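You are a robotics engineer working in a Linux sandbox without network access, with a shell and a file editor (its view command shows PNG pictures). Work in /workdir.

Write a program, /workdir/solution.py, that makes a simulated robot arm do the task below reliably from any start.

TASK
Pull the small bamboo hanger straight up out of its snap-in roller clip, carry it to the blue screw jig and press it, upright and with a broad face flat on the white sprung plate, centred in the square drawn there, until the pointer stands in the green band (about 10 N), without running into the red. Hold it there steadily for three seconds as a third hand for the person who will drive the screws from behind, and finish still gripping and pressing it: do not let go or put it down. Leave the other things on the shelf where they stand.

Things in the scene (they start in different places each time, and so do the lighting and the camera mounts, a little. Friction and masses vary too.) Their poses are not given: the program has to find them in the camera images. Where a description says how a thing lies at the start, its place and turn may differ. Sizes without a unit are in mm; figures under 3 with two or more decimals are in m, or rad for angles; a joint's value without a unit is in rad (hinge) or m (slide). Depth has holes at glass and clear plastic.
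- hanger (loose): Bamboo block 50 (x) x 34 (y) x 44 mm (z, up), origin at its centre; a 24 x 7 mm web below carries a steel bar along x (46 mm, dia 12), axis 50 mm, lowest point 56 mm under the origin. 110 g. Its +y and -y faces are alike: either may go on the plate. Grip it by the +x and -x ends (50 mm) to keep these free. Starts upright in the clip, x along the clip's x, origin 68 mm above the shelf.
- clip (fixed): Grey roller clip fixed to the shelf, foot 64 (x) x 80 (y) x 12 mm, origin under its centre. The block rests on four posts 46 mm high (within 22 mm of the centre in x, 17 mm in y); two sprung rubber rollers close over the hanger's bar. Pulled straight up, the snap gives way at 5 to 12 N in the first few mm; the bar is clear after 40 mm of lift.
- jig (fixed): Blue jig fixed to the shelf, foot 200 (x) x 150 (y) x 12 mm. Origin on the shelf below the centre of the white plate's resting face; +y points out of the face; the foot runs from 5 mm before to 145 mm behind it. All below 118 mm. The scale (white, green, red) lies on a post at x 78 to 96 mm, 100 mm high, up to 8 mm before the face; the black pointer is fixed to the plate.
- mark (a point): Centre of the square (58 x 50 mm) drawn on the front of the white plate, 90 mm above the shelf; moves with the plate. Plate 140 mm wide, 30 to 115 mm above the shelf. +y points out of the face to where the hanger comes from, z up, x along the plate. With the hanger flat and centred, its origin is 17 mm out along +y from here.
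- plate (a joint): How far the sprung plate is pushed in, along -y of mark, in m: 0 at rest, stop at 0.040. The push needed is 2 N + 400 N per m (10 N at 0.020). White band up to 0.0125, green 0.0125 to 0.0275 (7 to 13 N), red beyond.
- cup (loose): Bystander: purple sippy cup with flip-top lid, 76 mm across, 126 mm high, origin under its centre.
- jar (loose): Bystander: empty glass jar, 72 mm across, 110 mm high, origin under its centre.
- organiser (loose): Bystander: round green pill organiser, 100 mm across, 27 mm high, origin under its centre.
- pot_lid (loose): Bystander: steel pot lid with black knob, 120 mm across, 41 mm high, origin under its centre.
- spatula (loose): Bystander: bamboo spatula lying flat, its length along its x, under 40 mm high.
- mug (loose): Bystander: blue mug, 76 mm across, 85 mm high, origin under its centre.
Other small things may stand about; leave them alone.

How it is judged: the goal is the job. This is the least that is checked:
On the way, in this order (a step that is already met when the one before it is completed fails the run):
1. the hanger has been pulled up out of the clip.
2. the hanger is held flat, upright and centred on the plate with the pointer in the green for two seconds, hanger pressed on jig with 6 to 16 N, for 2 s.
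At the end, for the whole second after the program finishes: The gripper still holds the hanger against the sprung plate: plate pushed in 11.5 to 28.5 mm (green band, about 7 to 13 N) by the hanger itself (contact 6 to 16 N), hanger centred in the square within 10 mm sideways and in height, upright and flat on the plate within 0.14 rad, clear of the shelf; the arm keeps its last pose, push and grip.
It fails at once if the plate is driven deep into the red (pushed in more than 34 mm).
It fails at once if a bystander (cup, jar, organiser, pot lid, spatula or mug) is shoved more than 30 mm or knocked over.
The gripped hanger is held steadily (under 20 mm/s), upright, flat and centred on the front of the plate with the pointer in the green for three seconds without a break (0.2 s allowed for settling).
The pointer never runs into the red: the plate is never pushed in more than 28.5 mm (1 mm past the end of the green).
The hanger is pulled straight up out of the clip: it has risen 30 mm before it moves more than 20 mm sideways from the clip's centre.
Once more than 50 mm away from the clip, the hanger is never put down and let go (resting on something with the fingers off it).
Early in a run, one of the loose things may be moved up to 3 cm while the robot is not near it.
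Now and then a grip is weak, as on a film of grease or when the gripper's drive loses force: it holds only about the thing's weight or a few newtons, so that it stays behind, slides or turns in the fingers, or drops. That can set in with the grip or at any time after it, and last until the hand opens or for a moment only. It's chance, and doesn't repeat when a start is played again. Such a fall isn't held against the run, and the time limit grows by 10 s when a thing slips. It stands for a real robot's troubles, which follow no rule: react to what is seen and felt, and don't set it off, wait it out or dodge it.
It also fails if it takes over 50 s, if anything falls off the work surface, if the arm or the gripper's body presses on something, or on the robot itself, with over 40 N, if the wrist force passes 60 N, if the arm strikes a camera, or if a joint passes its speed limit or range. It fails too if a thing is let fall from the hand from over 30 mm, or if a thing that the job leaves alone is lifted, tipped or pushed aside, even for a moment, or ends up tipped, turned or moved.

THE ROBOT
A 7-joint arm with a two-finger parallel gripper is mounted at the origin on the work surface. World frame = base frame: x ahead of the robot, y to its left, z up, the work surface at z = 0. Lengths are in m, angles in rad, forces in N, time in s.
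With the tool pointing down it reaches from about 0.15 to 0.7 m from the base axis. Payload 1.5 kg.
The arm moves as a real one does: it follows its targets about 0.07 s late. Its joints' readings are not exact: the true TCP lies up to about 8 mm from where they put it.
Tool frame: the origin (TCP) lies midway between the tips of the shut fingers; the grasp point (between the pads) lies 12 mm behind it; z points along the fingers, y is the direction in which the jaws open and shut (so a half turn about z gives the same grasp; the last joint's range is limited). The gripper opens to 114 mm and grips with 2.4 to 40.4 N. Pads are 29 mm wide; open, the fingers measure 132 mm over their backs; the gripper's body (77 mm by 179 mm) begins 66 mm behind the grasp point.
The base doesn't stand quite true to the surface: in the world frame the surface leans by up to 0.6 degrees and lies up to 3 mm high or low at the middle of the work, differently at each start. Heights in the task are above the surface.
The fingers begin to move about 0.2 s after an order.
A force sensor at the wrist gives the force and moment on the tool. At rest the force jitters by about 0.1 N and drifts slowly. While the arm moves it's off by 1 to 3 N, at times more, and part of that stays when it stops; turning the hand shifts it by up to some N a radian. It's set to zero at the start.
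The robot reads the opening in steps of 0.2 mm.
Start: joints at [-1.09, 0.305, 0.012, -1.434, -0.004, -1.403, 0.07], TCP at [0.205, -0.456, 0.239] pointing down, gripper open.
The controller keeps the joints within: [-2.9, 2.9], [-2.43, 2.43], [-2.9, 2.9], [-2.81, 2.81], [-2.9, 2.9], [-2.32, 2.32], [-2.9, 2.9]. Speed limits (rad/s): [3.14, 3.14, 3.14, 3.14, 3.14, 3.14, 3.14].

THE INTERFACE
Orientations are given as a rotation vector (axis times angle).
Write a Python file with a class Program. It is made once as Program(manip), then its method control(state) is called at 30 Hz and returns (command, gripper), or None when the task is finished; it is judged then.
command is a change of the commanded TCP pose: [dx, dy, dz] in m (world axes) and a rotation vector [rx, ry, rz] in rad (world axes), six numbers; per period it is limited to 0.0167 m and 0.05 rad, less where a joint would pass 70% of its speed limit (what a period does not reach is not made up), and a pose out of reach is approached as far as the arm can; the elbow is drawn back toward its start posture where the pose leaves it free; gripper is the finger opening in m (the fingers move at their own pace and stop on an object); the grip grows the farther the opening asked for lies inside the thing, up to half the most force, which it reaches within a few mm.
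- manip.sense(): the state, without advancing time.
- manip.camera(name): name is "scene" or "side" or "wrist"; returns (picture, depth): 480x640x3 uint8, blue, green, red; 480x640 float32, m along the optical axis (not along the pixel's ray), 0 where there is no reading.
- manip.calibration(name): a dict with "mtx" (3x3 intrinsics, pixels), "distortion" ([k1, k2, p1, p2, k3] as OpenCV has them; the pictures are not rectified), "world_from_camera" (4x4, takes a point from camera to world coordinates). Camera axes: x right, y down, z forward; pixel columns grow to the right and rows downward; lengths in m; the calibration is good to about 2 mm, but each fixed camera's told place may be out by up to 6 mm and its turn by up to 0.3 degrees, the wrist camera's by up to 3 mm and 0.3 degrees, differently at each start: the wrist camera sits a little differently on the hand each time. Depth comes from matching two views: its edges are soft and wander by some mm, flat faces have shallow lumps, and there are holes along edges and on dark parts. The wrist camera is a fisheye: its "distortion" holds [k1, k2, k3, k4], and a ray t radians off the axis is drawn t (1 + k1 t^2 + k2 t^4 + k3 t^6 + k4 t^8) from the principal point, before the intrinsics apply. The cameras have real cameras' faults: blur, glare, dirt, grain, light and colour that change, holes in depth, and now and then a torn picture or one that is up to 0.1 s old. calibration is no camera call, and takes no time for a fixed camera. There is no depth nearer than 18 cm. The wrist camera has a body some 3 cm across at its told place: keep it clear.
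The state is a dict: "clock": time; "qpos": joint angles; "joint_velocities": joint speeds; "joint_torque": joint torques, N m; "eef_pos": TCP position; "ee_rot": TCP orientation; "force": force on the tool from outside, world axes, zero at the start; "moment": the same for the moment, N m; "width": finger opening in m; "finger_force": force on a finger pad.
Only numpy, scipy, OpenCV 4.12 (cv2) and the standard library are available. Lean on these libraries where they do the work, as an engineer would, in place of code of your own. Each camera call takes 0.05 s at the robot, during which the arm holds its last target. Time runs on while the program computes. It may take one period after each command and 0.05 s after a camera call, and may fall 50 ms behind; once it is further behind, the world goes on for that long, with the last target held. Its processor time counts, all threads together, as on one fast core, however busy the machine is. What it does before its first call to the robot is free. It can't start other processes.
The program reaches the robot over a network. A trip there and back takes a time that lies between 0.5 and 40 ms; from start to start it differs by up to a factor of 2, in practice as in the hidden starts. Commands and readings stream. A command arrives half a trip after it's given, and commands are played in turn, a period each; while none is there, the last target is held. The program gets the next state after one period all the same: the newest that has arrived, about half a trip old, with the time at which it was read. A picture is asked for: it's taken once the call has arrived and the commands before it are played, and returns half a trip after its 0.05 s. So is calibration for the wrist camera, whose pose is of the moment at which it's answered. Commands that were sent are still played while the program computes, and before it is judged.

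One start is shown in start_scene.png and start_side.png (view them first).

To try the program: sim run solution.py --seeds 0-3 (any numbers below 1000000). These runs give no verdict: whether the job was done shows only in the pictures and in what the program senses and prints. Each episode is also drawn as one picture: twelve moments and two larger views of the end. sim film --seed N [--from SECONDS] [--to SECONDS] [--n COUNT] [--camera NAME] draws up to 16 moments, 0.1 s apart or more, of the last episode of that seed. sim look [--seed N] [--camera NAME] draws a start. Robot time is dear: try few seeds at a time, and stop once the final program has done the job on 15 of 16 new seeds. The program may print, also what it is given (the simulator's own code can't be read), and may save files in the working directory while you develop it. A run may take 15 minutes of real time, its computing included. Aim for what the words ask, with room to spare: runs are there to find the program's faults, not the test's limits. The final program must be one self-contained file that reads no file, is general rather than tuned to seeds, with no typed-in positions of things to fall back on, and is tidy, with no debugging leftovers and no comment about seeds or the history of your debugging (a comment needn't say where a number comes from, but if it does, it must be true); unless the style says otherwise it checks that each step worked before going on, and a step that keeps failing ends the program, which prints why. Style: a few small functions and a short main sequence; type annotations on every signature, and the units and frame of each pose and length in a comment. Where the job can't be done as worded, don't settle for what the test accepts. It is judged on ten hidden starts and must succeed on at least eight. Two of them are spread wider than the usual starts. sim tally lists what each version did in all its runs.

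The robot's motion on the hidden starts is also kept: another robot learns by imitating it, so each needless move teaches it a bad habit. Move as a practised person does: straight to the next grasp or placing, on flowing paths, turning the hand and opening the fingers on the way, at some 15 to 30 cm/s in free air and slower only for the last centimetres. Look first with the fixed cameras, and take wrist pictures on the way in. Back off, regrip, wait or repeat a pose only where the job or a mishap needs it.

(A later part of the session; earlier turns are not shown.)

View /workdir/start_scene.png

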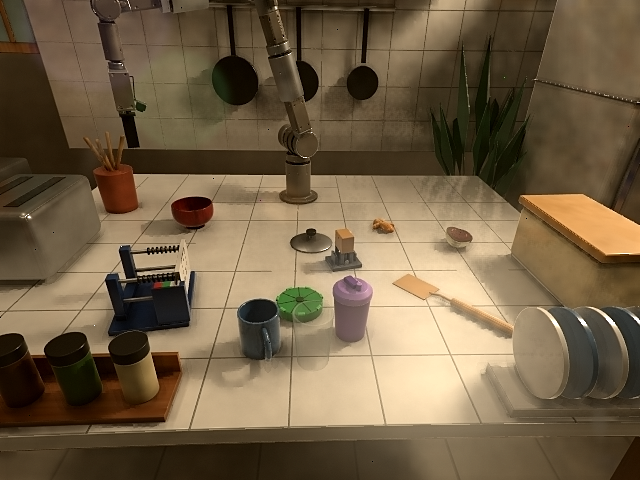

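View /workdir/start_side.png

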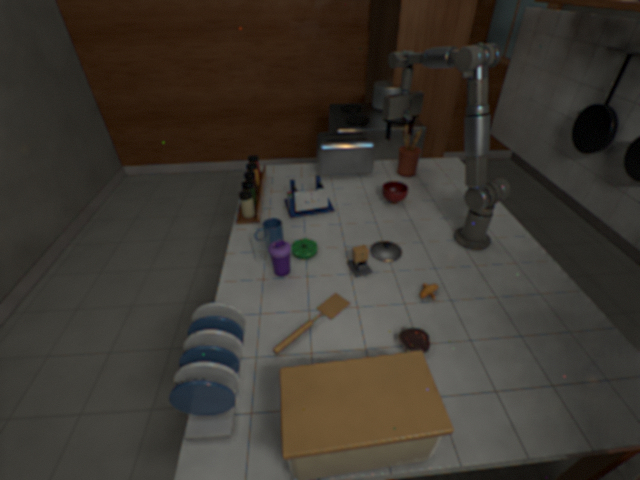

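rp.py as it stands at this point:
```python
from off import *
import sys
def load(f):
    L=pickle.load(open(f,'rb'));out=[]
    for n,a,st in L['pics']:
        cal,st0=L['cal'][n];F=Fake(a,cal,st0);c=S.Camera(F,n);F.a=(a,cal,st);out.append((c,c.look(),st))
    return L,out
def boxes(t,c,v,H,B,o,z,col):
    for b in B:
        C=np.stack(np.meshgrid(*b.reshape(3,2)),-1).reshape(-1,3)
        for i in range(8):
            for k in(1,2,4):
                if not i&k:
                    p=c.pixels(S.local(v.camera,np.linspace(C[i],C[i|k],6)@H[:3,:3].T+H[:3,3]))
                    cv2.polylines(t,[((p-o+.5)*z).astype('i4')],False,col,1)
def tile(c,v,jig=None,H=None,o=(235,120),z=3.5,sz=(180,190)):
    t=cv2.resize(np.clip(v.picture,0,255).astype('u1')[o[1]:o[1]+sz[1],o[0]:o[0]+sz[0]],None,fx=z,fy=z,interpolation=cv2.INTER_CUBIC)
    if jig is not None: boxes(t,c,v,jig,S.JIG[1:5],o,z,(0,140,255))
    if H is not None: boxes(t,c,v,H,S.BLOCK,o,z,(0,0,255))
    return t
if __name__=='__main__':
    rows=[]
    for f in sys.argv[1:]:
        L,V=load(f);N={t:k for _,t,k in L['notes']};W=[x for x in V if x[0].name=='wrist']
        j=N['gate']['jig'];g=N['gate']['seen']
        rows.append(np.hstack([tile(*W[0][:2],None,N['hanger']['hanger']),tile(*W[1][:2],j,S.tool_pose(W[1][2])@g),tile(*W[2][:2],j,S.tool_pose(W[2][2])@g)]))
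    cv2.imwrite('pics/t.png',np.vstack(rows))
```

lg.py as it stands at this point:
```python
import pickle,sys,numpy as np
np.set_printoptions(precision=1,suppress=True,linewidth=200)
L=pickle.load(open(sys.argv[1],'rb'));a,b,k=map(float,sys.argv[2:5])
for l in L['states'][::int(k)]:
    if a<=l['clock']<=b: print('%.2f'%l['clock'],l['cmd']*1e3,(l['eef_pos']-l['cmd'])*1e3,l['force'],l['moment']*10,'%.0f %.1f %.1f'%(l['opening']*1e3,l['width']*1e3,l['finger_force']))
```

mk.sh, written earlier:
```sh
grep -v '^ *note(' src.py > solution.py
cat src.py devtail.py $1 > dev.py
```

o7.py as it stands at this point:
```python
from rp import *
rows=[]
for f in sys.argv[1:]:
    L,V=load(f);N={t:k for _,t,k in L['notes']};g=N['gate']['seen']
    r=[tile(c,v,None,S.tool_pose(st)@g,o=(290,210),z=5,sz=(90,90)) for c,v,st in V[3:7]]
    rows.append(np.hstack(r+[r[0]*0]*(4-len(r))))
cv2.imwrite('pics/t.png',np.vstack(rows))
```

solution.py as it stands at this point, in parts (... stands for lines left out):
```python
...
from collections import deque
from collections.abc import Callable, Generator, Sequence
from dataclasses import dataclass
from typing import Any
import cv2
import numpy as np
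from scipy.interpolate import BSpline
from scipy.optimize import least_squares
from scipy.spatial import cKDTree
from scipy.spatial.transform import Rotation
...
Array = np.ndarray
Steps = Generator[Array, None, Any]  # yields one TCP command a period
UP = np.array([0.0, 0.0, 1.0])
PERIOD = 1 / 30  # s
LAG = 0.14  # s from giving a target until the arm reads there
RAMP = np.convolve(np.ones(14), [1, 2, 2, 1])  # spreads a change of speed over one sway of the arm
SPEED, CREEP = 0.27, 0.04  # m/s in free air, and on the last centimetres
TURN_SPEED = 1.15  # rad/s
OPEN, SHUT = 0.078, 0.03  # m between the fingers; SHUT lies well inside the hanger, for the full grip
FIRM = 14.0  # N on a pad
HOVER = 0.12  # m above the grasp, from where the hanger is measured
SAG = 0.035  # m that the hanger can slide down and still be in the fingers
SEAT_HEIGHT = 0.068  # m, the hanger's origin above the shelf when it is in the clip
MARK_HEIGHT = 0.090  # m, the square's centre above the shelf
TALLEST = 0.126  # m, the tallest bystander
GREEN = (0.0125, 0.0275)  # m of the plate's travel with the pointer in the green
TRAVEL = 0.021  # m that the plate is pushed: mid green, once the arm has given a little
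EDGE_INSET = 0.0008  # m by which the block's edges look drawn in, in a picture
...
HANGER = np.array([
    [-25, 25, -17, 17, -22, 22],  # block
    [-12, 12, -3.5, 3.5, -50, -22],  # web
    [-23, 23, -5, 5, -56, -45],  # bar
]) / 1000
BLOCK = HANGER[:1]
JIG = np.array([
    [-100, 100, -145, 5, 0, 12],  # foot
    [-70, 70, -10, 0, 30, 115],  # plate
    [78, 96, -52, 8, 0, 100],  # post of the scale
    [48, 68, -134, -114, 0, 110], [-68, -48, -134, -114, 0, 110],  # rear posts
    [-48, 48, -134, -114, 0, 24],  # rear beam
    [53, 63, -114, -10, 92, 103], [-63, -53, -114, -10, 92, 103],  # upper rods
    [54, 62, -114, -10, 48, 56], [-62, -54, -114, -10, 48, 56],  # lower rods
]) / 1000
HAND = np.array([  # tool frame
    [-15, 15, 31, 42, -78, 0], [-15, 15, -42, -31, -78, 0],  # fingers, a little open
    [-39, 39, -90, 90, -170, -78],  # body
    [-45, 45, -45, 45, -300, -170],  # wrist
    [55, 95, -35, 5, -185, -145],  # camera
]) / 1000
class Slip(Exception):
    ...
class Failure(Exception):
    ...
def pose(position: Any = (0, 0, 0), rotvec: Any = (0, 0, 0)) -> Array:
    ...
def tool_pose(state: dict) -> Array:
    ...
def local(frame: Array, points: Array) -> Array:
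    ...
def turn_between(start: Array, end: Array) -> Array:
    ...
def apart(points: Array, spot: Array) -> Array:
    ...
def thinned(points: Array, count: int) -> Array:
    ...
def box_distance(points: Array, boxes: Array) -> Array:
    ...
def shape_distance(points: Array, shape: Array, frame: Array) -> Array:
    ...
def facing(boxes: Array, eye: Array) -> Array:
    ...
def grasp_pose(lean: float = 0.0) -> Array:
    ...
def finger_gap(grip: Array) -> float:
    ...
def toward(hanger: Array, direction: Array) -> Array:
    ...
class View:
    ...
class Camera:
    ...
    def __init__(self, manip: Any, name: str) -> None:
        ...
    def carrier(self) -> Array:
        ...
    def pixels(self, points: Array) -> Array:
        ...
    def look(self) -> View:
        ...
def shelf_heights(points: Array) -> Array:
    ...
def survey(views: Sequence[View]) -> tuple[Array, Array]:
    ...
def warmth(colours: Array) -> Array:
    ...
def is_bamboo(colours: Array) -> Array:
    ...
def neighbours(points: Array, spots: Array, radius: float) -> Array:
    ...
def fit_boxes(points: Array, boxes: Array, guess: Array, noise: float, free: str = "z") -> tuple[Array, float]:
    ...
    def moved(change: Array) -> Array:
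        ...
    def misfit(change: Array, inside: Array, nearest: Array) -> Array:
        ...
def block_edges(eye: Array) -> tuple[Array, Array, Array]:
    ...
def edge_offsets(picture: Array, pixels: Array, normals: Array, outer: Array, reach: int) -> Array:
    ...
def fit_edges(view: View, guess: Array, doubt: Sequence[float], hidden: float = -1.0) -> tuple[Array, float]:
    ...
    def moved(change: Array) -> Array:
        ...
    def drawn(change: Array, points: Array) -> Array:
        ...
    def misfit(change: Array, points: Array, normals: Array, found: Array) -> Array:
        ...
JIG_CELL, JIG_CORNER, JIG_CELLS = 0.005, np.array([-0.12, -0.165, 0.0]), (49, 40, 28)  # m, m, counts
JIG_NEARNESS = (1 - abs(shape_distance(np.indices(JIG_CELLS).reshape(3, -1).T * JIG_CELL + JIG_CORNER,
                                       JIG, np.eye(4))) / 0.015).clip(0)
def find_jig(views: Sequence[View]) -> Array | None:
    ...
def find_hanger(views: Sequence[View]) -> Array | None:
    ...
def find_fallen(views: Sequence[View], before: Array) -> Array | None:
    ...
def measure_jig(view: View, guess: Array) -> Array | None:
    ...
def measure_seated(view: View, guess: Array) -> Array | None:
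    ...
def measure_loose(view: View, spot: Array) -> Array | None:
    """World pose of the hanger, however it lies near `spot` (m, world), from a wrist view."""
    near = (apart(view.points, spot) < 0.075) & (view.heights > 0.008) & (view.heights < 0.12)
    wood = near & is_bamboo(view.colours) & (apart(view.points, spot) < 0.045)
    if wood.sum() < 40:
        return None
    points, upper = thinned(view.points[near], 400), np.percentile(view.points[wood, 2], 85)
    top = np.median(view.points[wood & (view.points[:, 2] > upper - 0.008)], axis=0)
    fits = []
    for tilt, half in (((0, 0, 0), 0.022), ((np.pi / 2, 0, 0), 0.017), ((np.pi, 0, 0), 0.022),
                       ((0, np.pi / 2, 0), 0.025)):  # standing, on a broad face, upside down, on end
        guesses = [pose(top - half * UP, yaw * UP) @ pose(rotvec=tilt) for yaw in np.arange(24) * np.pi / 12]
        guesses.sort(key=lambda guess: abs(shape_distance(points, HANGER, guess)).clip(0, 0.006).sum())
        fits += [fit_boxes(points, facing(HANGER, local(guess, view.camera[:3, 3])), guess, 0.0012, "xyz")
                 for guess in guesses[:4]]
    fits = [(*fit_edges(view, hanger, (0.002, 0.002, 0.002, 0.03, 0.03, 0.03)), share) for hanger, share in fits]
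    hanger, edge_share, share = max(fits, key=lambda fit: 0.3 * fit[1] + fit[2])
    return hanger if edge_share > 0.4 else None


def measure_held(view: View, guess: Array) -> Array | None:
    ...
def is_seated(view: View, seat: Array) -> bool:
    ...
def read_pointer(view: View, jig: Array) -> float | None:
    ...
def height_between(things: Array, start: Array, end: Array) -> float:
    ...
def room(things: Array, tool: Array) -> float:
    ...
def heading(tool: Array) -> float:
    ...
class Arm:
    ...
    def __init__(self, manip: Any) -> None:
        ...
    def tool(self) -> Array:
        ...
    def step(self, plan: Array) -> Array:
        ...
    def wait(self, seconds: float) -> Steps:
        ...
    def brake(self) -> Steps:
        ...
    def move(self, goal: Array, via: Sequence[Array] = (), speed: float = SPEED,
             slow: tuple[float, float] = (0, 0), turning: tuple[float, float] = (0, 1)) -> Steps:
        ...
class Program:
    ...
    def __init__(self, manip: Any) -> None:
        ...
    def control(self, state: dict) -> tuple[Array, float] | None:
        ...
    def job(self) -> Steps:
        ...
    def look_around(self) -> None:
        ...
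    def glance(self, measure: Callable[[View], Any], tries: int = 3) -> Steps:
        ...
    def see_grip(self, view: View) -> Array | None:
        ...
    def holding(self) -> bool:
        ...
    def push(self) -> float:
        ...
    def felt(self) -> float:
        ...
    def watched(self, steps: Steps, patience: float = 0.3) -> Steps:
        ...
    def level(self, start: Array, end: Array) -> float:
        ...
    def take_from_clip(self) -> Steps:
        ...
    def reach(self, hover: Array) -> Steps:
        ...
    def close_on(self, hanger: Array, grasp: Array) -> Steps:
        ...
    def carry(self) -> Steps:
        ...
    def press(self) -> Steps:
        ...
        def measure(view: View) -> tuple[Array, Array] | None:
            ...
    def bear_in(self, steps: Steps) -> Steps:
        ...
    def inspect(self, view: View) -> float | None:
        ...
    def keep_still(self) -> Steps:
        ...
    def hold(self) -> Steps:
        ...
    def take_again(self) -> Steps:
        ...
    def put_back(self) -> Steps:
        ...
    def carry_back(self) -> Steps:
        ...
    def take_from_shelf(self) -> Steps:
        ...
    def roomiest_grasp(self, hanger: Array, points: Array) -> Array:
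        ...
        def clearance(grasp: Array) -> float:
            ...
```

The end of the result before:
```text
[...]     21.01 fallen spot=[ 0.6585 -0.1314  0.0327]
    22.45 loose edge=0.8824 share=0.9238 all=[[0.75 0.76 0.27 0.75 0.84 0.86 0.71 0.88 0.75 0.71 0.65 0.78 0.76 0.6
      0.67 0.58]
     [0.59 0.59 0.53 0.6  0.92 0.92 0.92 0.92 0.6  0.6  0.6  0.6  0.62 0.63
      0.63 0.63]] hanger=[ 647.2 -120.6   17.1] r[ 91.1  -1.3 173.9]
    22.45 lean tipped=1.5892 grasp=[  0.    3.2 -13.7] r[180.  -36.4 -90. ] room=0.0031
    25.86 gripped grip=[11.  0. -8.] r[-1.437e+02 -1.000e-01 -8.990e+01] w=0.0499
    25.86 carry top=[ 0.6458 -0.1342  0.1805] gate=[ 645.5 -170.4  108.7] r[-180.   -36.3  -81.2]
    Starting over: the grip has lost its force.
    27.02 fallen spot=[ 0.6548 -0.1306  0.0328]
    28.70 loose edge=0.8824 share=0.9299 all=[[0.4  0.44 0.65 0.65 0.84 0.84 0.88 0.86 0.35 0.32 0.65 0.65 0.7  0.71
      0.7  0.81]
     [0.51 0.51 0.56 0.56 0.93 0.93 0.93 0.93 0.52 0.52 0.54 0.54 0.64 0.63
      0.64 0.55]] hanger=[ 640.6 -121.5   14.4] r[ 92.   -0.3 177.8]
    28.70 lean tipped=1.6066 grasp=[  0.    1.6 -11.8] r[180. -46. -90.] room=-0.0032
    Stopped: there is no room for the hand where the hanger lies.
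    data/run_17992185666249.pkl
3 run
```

```bash
cd /workdir; cat > o8.py <<'E'
from rp import *
L,V=load(sys.argv[1]);r=[]
for c,v,st in V:
    if c.name=='wrist':
        t=tile(c,v,o=(285,195),z=4,sz=(95,100));cv2.putText(t,'%.1f'%st['clock'],(5,15),0,.6,(0,0,255),2);r.append(t)
r=r[:20];r+=[r[0]*0]*(-len(r)%5)
cv2.imwrite('pics/t.png',np.vstack([np.hstack(r[i:i+5]) for i in range(0,len(r),5)]))
E
python3 o8.py data/run_17992185720245.pkl; python3 lg.py data/run_17992185666249.pkl 19.2 20.8 1
```

View /workdir/pics/t.png

```text
19.21 [ 643.2 -128.5   31.6] [-0.3  8.8 10.3] [ 1.   0.5 -0.4] [ 5.3 -0.7 -0. ] 78 78.0 0.0
19.24 [ 643.  -131.1   28.5] [-0.5  7.5  9.6] [ 0.8  0.7 -0.4] [ 5.4 -0.6  0. ] 78 78.0 0.0
19.27 [ 642.9 -133.4   25.7] [-0.7  5.9  9. ] [ 1.1  0.7 -0.9] [ 5.4 -0.7 -0. ] 78 78.0 0.0
19.31 [ 642.7 -135.3   23.3] [-0.9  4.   8.5] [ 0.2 -0.9 -0.6] [ 5.2 -0.8  0.1] 78 78.0 0.0
19.34 [ 642.6 -137.    21.2] [-1.1  2.6  8.1] [-0.2 -0.9  0.4] [ 4.5 -0.5 -0.1] 78 78.0 0.0
19.38 [ 642.5 -138.4   19.5] [-0.8  2.2  7.2] [ 0.3 -0.5 -0.3] [ 5.  -0.6 -0. ] 78 78.0 0.0
19.41 [ 642.4 -139.5   18.2] [-0.5  2.1  6.3] [ 0.7 -0.2 -0.6] [ 5.2 -0.6  0.1] 30 78.0 0.0
19.44 [ 642.3 -140.3   17.3] [-0.3  2.1  5.3] [ 0.8 -0.2 -0.4] [ 5.2 -0.6 -0. ] 30 78.0 0.0
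19.48 [ 642.3 -140.8   16.6] [-0.1  1.9  4.2] [ 0.7  0.5 -0.6] [ 5.5 -0.9  0.2] 30 78.0 0.0
19.51 [ 642.3 -141.1   16.3] [-0.2  1.4  3.3] [ 0.6  0.4 -0.7] [ 5.2 -0.7 -0. ] 30 78.0 0.0
19.54 [ 642.3 -141.3   16.1] [-0.3  0.9  2.7] [ 0.1 -0.1 -0.5] [ 5.2 -0.6 -0.1] 30 78.0 0.0
19.57 [ 642.3 -141.4   16. ] [-0.3  0.6  2.2] [ 0.4 -0.1 -0.5] [ 5.2 -0.7  0. ] 30 78.0 0.0
19.61 [ 642.3 -141.4   15.9] [-0.2  0.6  1.9] [ 0.3 -0.2 -0.4] [ 5.3 -0.7  0. ] 30 77.5 0.0
19.64 [ 642.3 -141.4   15.9] [-0.1  0.7  1.6] [ 0.4 -0.3 -0.2] [ 5.2 -0.7  0.1] 30 75.6 0.0
19.68 [ 642.3 -141.4   15.9] [-0.1  0.9  1.3] [ 0.4 -0.4 -0.4] [ 5.2 -0.7 -0. ] 30 72.6 0.0
19.71 [ 642.3 -141.4   15.9] [-0.1  1.2  1.1] [ 0.5 -0.1 -0. ] [ 5.2 -0.6  0. ] 30 69.4 0.0
19.74 [ 642.3 -141.4   15.9] [-0.1  1.4  0.9] [ 0.9  0.1 -0.3] [ 5.3 -0.6  0. ] 30 65.7 0.0
19.77 [ 642.3 -141.4   15.9] [-0.1  1.6  0.7] [ 0.5  0.  -0. ] [ 5.3 -0.6  0.1] 30 62.2 0.0
19.81 [ 642.3 -141.4   15.9] [-0.1  1.7  0.5] [ 0.6 -0.  -0. ] [ 5.3 -0.6  0.1] 30 58.5 0.0
19.84 [ 642.3 -141.4   15.9] [-0.1  1.7  0.4] [ 0.6  0.1 -0.3] [ 5.3 -0.6  0.1] 30 54.8 0.0
19.88 [ 642.3 -141.4   15.9] [-0.1  1.6  0.3] [ 0.4 -0.1 -0.8] [ 4.4 -1.1  0.5] 30 51.0 11.9
19.91 [ 642.3 -141.4   15.9] [-0.2  1.5  0.3] [0.6 0.  0.1] [ 5.2 -0.5  0. ] 30 50.8 19.7
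19.94 [ 642.3 -141.4   15.9] [-0.3  1.3  0.3] [0.7 0.  0.2] [ 5.  -0.6  0.2] 30 50.8 19.7
19.98 [ 642.3 -141.4   16. ] [-0.4  1.3  0.2] [0.9 0.  0.6] [ 4.7 -0.7  0.4] 30 50.8 19.7
20.01 [ 642.3 -141.4   16.2] [-0.5  1.2  0.1] [1.  0.2 0.7] [ 4.5 -0.9  0.4] 30 50.8 19.7
20.04 [ 642.3 -141.4   16.5] [-0.6  1.2 -0.3] [ 0.9 -0.1  0.7] [ 4.3 -1.   0.5] 30 50.8 19.7
20.07 [ 642.3 -141.4   17.3] [-1.1  1.2 -1.3] [ 0.8 -0.3 -0.3] [ 5.2 -0.7  0.1] 30 49.9 12.8
20.11 [ 642.3 -141.4   18.7] [-1.5  1.3 -2.8] [ 0.4 -0.2 -0.9] [ 5.3 -0.7  0. ] 30 49.9 9.4
20.14 [ 642.3 -141.4   20.6] [-1.6  1.6 -4.7] [ 0.3 -0.  -1.4] [ 6.5 -0.6 -0. ] 30 49.9 8.7
20.18 [ 642.3 -141.4   23.1] [-1.6  1.8 -6.9] [ 0.3 -0.1 -1.1] [ 6.1 -0.6 -0.1] 30 49.9 8.5
20.21 [ 642.3 -141.4   26.2] [-1.5  1.9 -9.4] [ 0.6  0.  -1.4] [ 6.4 -1.   0.2] 30 49.9 8.5
20.24 [ 642.3 -141.4   29.9] [ -1.7   1.9 -12.2] [ 0.6 -0.4 -1.6] [ 6.3 -1.1  0.3] 30 49.9 8.5
20.27 [ 642.3 -141.4   34.1] [ -2.3   2.  -14.8] [ 0.1 -0.3 -2. ] [ 6.9 -0.7  0. ] 30 49.9 8.5
20.31 [ 642.3 -141.4   39. ] [ -2.6   2.  -16.6] [ 0.4 -0.2 -2.1] [ 6.7 -0.6 -0.2] 30 49.9 8.5
20.34 [ 642.3 -141.4   44.5] [ -2.4   1.8 -17.8] [ 0.3  0.1 -1.9] [ 6.6 -0.7 -0.1] 30 49.9 8.5
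20.38 [ 642.3 -141.4   50.5] [ -2.    1.7 -18.7] [ 0.1  0.2 -1.7] [ 6.4 -0.8  0.1] 30 49.9 8.5
20.41 [ 642.3 -141.4   54.8] [ -1.6   1.5 -16.9] [ 0.3  0.4 -1.7] [ 6.2 -0.8  0.1] 30 49.2 8.3
20.44 [ 642.3 -141.4   57.7] [ -1.6   1.2 -13.1] [-0.4 -0.2 -0.4] [ 5.4 -0.  -0.6] 30 42.7 0.0
20.48 [ 642.3 -141.4   59.8] [-0.3  0.8 -8.7] [ 0.6 -0.1  0.7] [ 4.7 -0.8  0. ] 30 36.4 0.0
20.51 [ 642.3 -141.4   61.3] [ 0.7  0.6 -4.9] [ 1.1 -0.3  1. ] [ 4.5 -1.   0.3] 30 33.2 0.0
20.54 [ 642.3 -141.4   62.3] [ 1.   0.5 -2.4] [ 0.9 -0.2  1. ] [ 4.5 -0.8  0. ] 30 31.6 0.0
20.57 [ 642.3 -141.4   63. ] [ 0.8  0.6 -1.1] [ 0.7 -0.4 -0.1] [ 4.8 -0.8  0.1] 30 30.9 0.0
20.61 [ 642.3 -141.4   63.5] [ 0.6  0.9 -0.6] [ 0.8 -0.2 -0.2] [ 5.1 -0.7  0.1] 30 30.4 0.0
20.64 [ 642.3 -141.4   63.5] [ 0.4  1.1 -0. ] [ 0.4 -0.1 -0.4] [ 5.2 -0.8  0. ] 30 30.2 0.0
20.68 [ 642.3 -141.4   63.5] [0.2 1.3 0.2] [ 0.3  0.1 -0.5] [ 5.2 -0.6 -0. ] 30 30.2 0.0
20.71 [ 642.3 -141.4   63.5] [0.2 1.4 0.3] [ 0.6 -0.  -0.4] [ 5.3 -0.8  0.2] 30 30.2 0.0
20.74 [ 642.3 -141.4   63.5] [-0.1  1.6  0.3] [ 0.5 -0.1 -0.7] [ 5.5 -0.7  0. ] 30 29.9 0.0
20.77 [ 642.3 -141.4   63.5] [-0.2  1.5  0.6] [ 0.3  0.  -0.6] [ 5.3 -0.6 -0. ] 30 29.9 0.0
```

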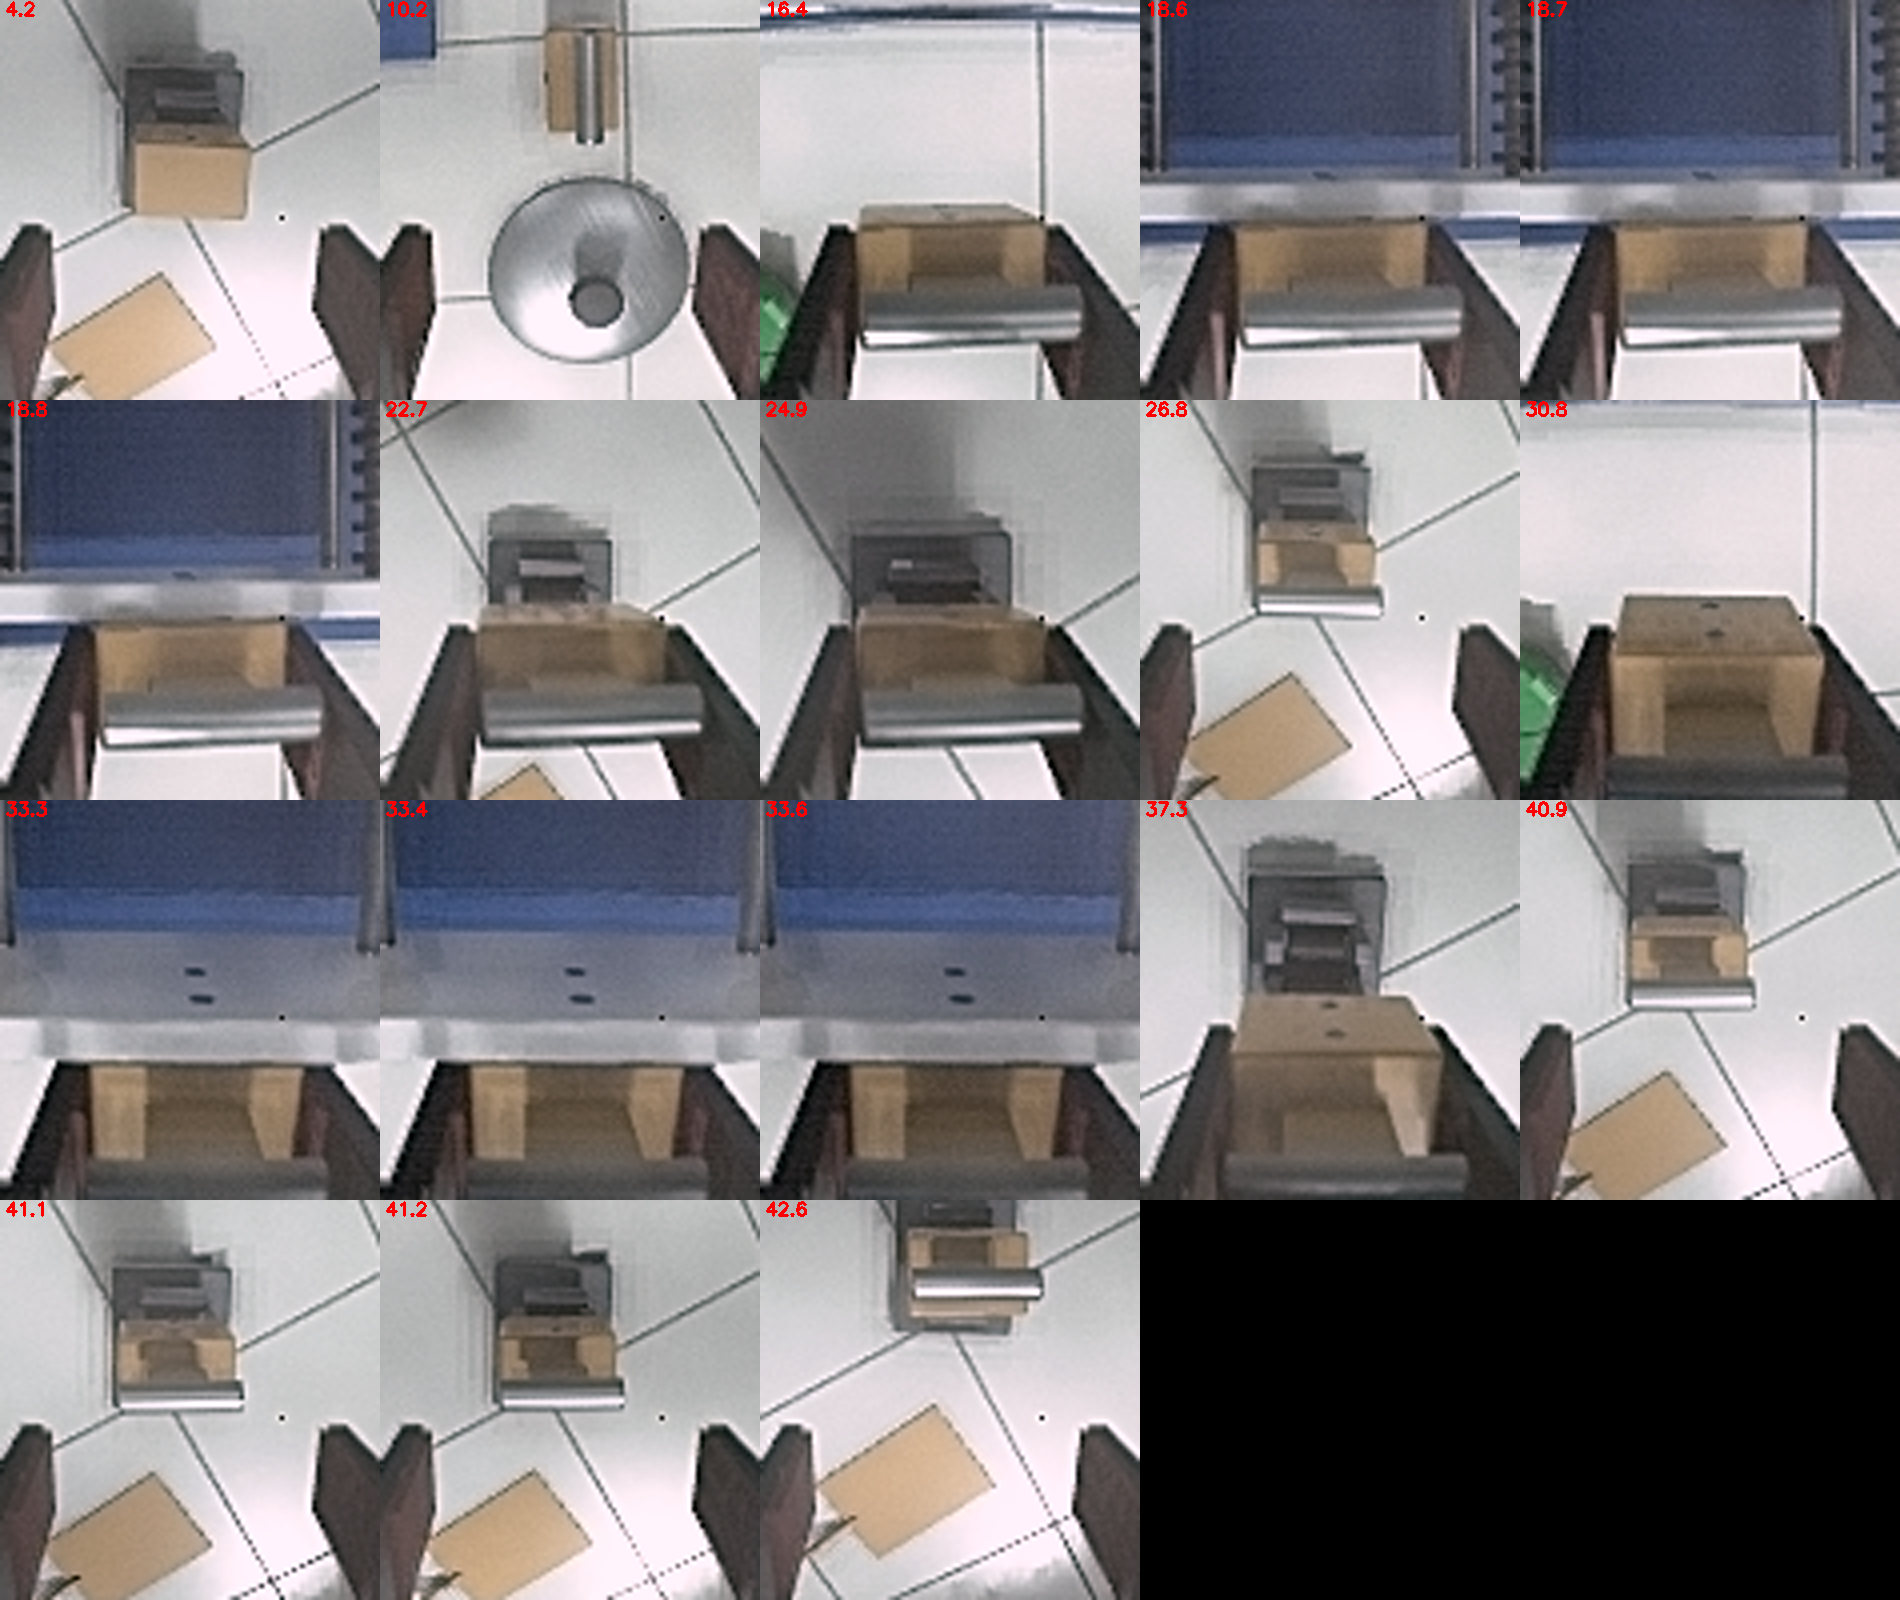

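```bash
cd /workdir; python3 - <<'E'
s=open('src.py').read()
s=s.replace('''    fits = [(*fit_edges(view, hanger, (0.002, 0.002, 0.002, 0.03, 0.03, 0.03)), share) for hanger, share in fits]
    hanger, edge_share, share = max(fits, key=lambda fit: 0.3 * fit[1] + fit[2])
''','''    shelf = np.median((view.points[:, 2] - view.heights)[near])  # m, world z
    fits = [(*fit_edges(view, hanger, (0.002, 0.002, 0.002, 0.03, 0.03, 0.03)), share) for hanger, share in fits
            if (hanger @ pose(HANGER[2, 4] * UP))[2, 3] > shelf - 0.004]  # its bar cannot be in the shelf
    hanger, edge_share, share = max(fits, key=lambda fit: 0.3 * fit[1] + fit[2], default=(None, 0, 0))
''')
open('src.py','w').write(s)
E
cat > e2.py <<'E'

_press=_P.press;_back=_P.carry_back
def _p(s):
    if not hasattr(s,'once'): s.once=1; raise Slip('EMU')
    yield from _press(s)
def _b(s):
    yield from _back(s)
    if _WEAK:
        s.o=s.arm.state['width']; yield from s.arm.wait(.6)
        for _ in range(5):
            s.o+=(s.real-_F)/55e3; yield from s.arm.wait(.45); note('EMU',f=s.real)
_P.press=_p;_P.carry_back=_b
_P2=Program
class Program(_P2):
    o=None
    def control(s,st):
        s.real=st['finger_force']
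        if s.o is not None: st=dict(st,finger_force=20.)
        r=super().control(st)
        if r is None: return r
        if r[1]!=SHUT: s.o=None
        return r[0],r[1] if s.o is None else s.o
_WEAK=True;_F=1.3
E
sh mk.sh e2.py; sim run dev.py --seeds 22-24 | grep -v -e drawn -e find_ -e measure_jig -e pointer.m
```

```text
seed 22: ran (30.25 s, 0.55 s of it while the program computed)
  peaks (forces smoothed over 0.04 s; joint_speed as a share of its limit): {'wrist_N': 10.9, 'joint_speed': 0.23}
  printed:
    0.16 coarse jig=[ 4.905e+02 -1.712e+02  4.000e-01] r[  0.   0. -20.] hanger=[522.2 213.1  67.2] r[ 0.   0.  22.9]
    3.96 seated share=0.9048 height=0.0913 rough=[522.4 214.1  62.9] r[   0.     0.  -167.7]
    3.96 hanger hanger=[520.7 215.4  62.9] r[-0.   0.  11.4]
    5.56 gripped grip=[  4.3   0.  -16.3] r[-180.    -0.   -89.9] w=0.0501
    5.56 carry top=[0.5195 0.2213 0.1359] gate=[517.6 -96.6  99.5] r[-180.    -0.  -109.9]
    Starting over: the hanger has left the fingers.
    7.22 seated share=1.0 height=0.0908 rough=[520.2 215.4  62.6] r[   0.     0.  -167.1]
    7.22 hanger hanger=[518.1 217.   62.6] r[-0.  -0.  12.3]
    8.82 gripped grip=[  6.    0.  -16.7] r[-180.   -0.  -90.] w=0.0501
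    8.82 carry top=[0.5168 0.2228 0.1356] gate=[518.2 -95.1  98.9] r[-180.   -0. -110.]
    Starting over: EMU.
    13.32 held? share=0.8235 d=[ 0.5 -1.2  0.8] r[-1.8 -0.  -0.2]
    13.32 putback grip=[  7.2  -0.5 -17.6] r[178.2   0.  -89.8]
    15.59 EMU f=0.5268
    16.06 EMU f=0.8866
    16.52 EMU f=0.4758
    16.99 EMU f=1.9136
    17.46 EMU f=0.6003
    18.16 seated? dz=0.0065 f=12.61
    19.56 seated share=0.7647 height=0.0908 rough=[521.5 214.3  62.8] r[   0.     0.  -167.4]
    19.56 hanger hanger=[520.9 216.4  62.8] r[-0.   0.  13.8]
    21.12 gripped grip=[  6.2   0.  -16.9] r[-180.    0.  -90.] w=0.0501
    21.12 carry top=[0.5194 0.2223 0.1358] gate=[518.3 -94.9  98.9] r[ 180.   -0. -110.]
    23.46 held? share=0.8824 d=[0.3 0.1 1. ] r[-1.6  0.  -1.1]
    23.46 gate jig=[ 497.3 -170.    -3.2] r[  0.    0.  -19.8] seen=[  6.1  -0.3 -17.9] r[178.5  -0.  -88.9] gap=0.0078
    25.60 pressed push=9.8564 zero=-0.1169 err=[ 0.019   0.0001 -0.0008]
    25.67 inhold share=0.7647 d=[-0.1  0.8  0. ] r[ 0.  -0.  -0.1] geo=0.0195
    25.67 travel travel=0.017 push=9.9251
    28.73 inhold share=0.8824 d=[-0.2  0.8  0. ] r[ 0.  -0.   0.1] geo=0.0195
    28.73 travel travel=0.018 push=9.7492
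    Holding: the plate is in by 18.0 mm, the push is 9.7 N.
    data/run_17992187209307.pkl
seed 23: ran (50.46 s, 2.55 s of it while the program computed)
  peaks (forces smoothed over 0.04 s; joint_speed as a share of its limit): {'wrist_N': 10.34, 'joint_speed': 0.75}
  printed:
    0.24 coarse jig=[ 595.4 -112.2   -0. ] r[ 0.   0.  -6.7] hanger=[622.1 213.6  67.7] r[  0.   0. -26.]
    4.27 seated share=0.9608 height=0.0911 rough=[622.5 218.3  69.6] r[  0.    0.  152.5]
    4.27 hanger hanger=[622.2 219.5  69.6] r[ -0.   -0.  -25.6]
    5.98 gripped grip=[  5.4   0.  -16.8] r[-180.   -0.  -90.] w=0.0499
    5.98 carry top=[0.6248 0.225  0.1426] gate=[604.8 -32.4 108.8] r[-180.    -0.   -96.7]
    Starting over: EMU.
    9.95 held? share=0.9216 d=[0.4 0.2 0.6] r[-1.3 -0.1 -0.2]
    9.95 putback grip=[  5.1  -0.4 -17.4] r[178.8   0.  -89.8]
    12.23 EMU f=4.1913
    12.70 EMU f=2.8732
    13.17 EMU f=2.2183
    13.63 EMU f=1.8612
    14.10 EMU f=1.6534
    15.07 seated? dz=-0.0025 f=2.1467
    15.13 is_seated share=0.9216 d=[ 1.4  0.2 12.7] r[-1.1  0.   0.2]
    16.48 seated? dz=-0.0344 f=2.155
    18.76 fallen spot=[0.6574 0.2617 0.0511]
    19.86 loose edge=0.8571 share=0.7156 all=[[0.86 0.84 0.86 0.83 0.29 0.37 0.56 0.56 0.83 0.79 0.83 0.79]
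     [0.72 0.71 0.7  0.67 0.37 0.37 0.37 0.37 0.5  0.5  0.51 0.48]] hanger=[646.4 266.7  39.6] r[ 89.8   1.8 154. ]
    19.86 lean tipped=1.5672 grasp=[  0.    1.8 -12. ] r[180.  -44.9 -90. ] room=0.015
    Starting over: the fingers did not shut firmly on the hanger.
    26.05 fallen spot=[0.661  0.2592 0.0504]
    27.61 loose edge=0.9167 share=0.7069 all=[[0.92 0.9  0.92 0.9  0.61 0.71 0.65 0.71 0.75 0.75 0.81 0.75]
     [0.71 0.7  0.7  0.7  0.39 0.39 0.38 0.4  0.47 0.48 0.47 0.48]] hanger=[641.9 268.3  42.2] r[ 94.2   0.2 153.8]
    27.61 lean tipped=1.6443 grasp=[  0.    3.  -13.5] r[180.  -37.7 -90. ] room=0.0076
    Starting over: the fingers did not shut firmly on the hanger.
    36.19 fallen spot=[0.659  0.2599 0.0503]
    37.28 loose edge=0.9206 share=0.6863 all=[[0.87 0.92 0.86 0.84 0.56 0.56 0.56 0.54 0.83 0.83 0.84 0.57]
     [0.68 0.69 0.67 0.6  0.36 0.36 0.36 0.36 0.44 0.47 0.45 0.41]] hanger=[648.  266.4  39.6] r[ 88.2   1.9 154.4]
    37.28 lean tipped=1.5402 grasp=[  0.    1.9 -12.2] r[180.  -44.1 -90. ] room=0.015
    Starting over: the fingers did not shut firmly on the hanger.
    43.50 fallen spot=[0.663  0.2573 0.0496]
    45.07 loose edge=0.9375 share=0.7281 all=[[0.94 0.94 0.92 0.9  0.78 0.76 0.76 0.82 0.79 0.79 0.81 0.79]
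     [0.72 0.73 0.72 0.69 0.41 0.4  0.4  0.41 0.48 0.47 0.47 0.48]] hanger=[644.4 267.1  41.3] r[ 92.8   2.1 154.1]
    45.07 lean tipped=1.6192 grasp=[  0.    3.1 -13.6] r[180.  -37.1 -90. ] room=0.0053
    Starting over: the fingers did not shut firmly on the hanger.
    Stopped: no grip on the hanger has held.
    data/run_17992187504717.pkl
seed 24: ran (32.0 s, 1.62 s of it while the program computed)
  peaks (forces smoothed over 0.04 s; joint_speed as a share of its limit): {'wrist_N': 4.58, 'joint_speed': 0.76}
  printed:
    0.07 coarse jig=[ 5.841e+02 -2.101e+02 -1.000e-01] r[ 0.  0. -4.] hanger=[488.3 270.7  66.4] r[ 0.   0.  -5.6]
    4.03 seated share=0.6667 height=0.0904 rough=[484.3 266.8  67.9] r[0.  0.  1.4]
    4.03 hanger hanger=[484.1 274.5  67.9] r[-0.   0.   0.9]
    5.61 gripped grip=[  8.    0.  -17.4] r[ 1.80e+02  1.00e-01 -8.96e+01] w=0.0499
    5.61 carry top=[0.484  0.2805 0.1409] gate=[ 589.7 -127.3  103.5] r[179.9   0.  -93.6]
    Starting over: EMU.
    11.07 held? share=0.7451 d=[ 3.   0.7 -1.1] r[-0.3  0.   0.1]
    11.07 putback grip=[  7.3  -3.  -16.3] r[ 1.797e+02  1.000e-01 -8.970e+01]
    13.32 EMU f=2.7608
    13.79 EMU f=1.9432
    14.26 EMU f=1.5975
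    14.72 EMU f=1.4411
    15.19 EMU f=1.3655
    16.16 seated? dz=-0.0029 f=2.0175
    16.23 is_seated share=0.6275 d=[1.9 0.9 9.4] r[-0.4 -0.   2.4]
    17.57 seated? dz=-0.035 f=1.1325
    19.07 seated share=0.2698 height=0.0964 rough=[483.3 268.7  73.8] r[   0.     0.  -178.3]
    19.86 fallen spot=[0.4974 0.2807 0.0861]
    20.98 loose edge=0.4603 share=0.5825 all=[[0.51 0.47 0.52 0.49 0.46 0.46 0.38 0.27 0.3  0.32 0.49 0.49 0.41 0.4
      0.4  0.38]
     [0.43 0.43 0.44 0.44 0.58 0.58 0.48 0.47 0.41 0.41 0.49 0.49 0.49 0.5
      0.5  0.49]] hanger=[486.1 288.1 104.8] r[87.4 11.6 88.8]
    20.98 lean tipped=1.5256 grasp=[  0.    2.  -12.3] r[180.  -43.7 -90. ] room=0.015
    Starting over: the fingers did not shut firmly on the hanger.
    28.02 seated share=0.2381 height=0.0964 rough=[480.7 269.7  74.4] r[   0.     0.  -178.4]
    28.17 seated share=0.3333 height=0.0967 rough=[482.9 269.5  74.6] r[   0.     0.  -178.6]
    28.65 fallen spot=[0.4983 0.2815 0.0853]
    29.76 loose edge=0.7302 share=0.5946 all=[[0.3  0.3  0.48 0.48 0.51 0.62 0.56 0.46 0.79 0.79 0.3  0.3  0.73 0.71
      0.75 0.73]
     [0.44 0.44 0.43 0.43 0.49 0.58 0.57 0.49 0.51 0.51 0.42 0.42 0.59 0.59
      0.54 0.59]] hanger=[485.  281.4  94.9] r[ 93.6  81.9 -84.2]
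    Stopped: the hanger lies on its end or upside down, and cannot be gripped to go on the plate.
    data/run_17992187198541.pkl
3 run
```

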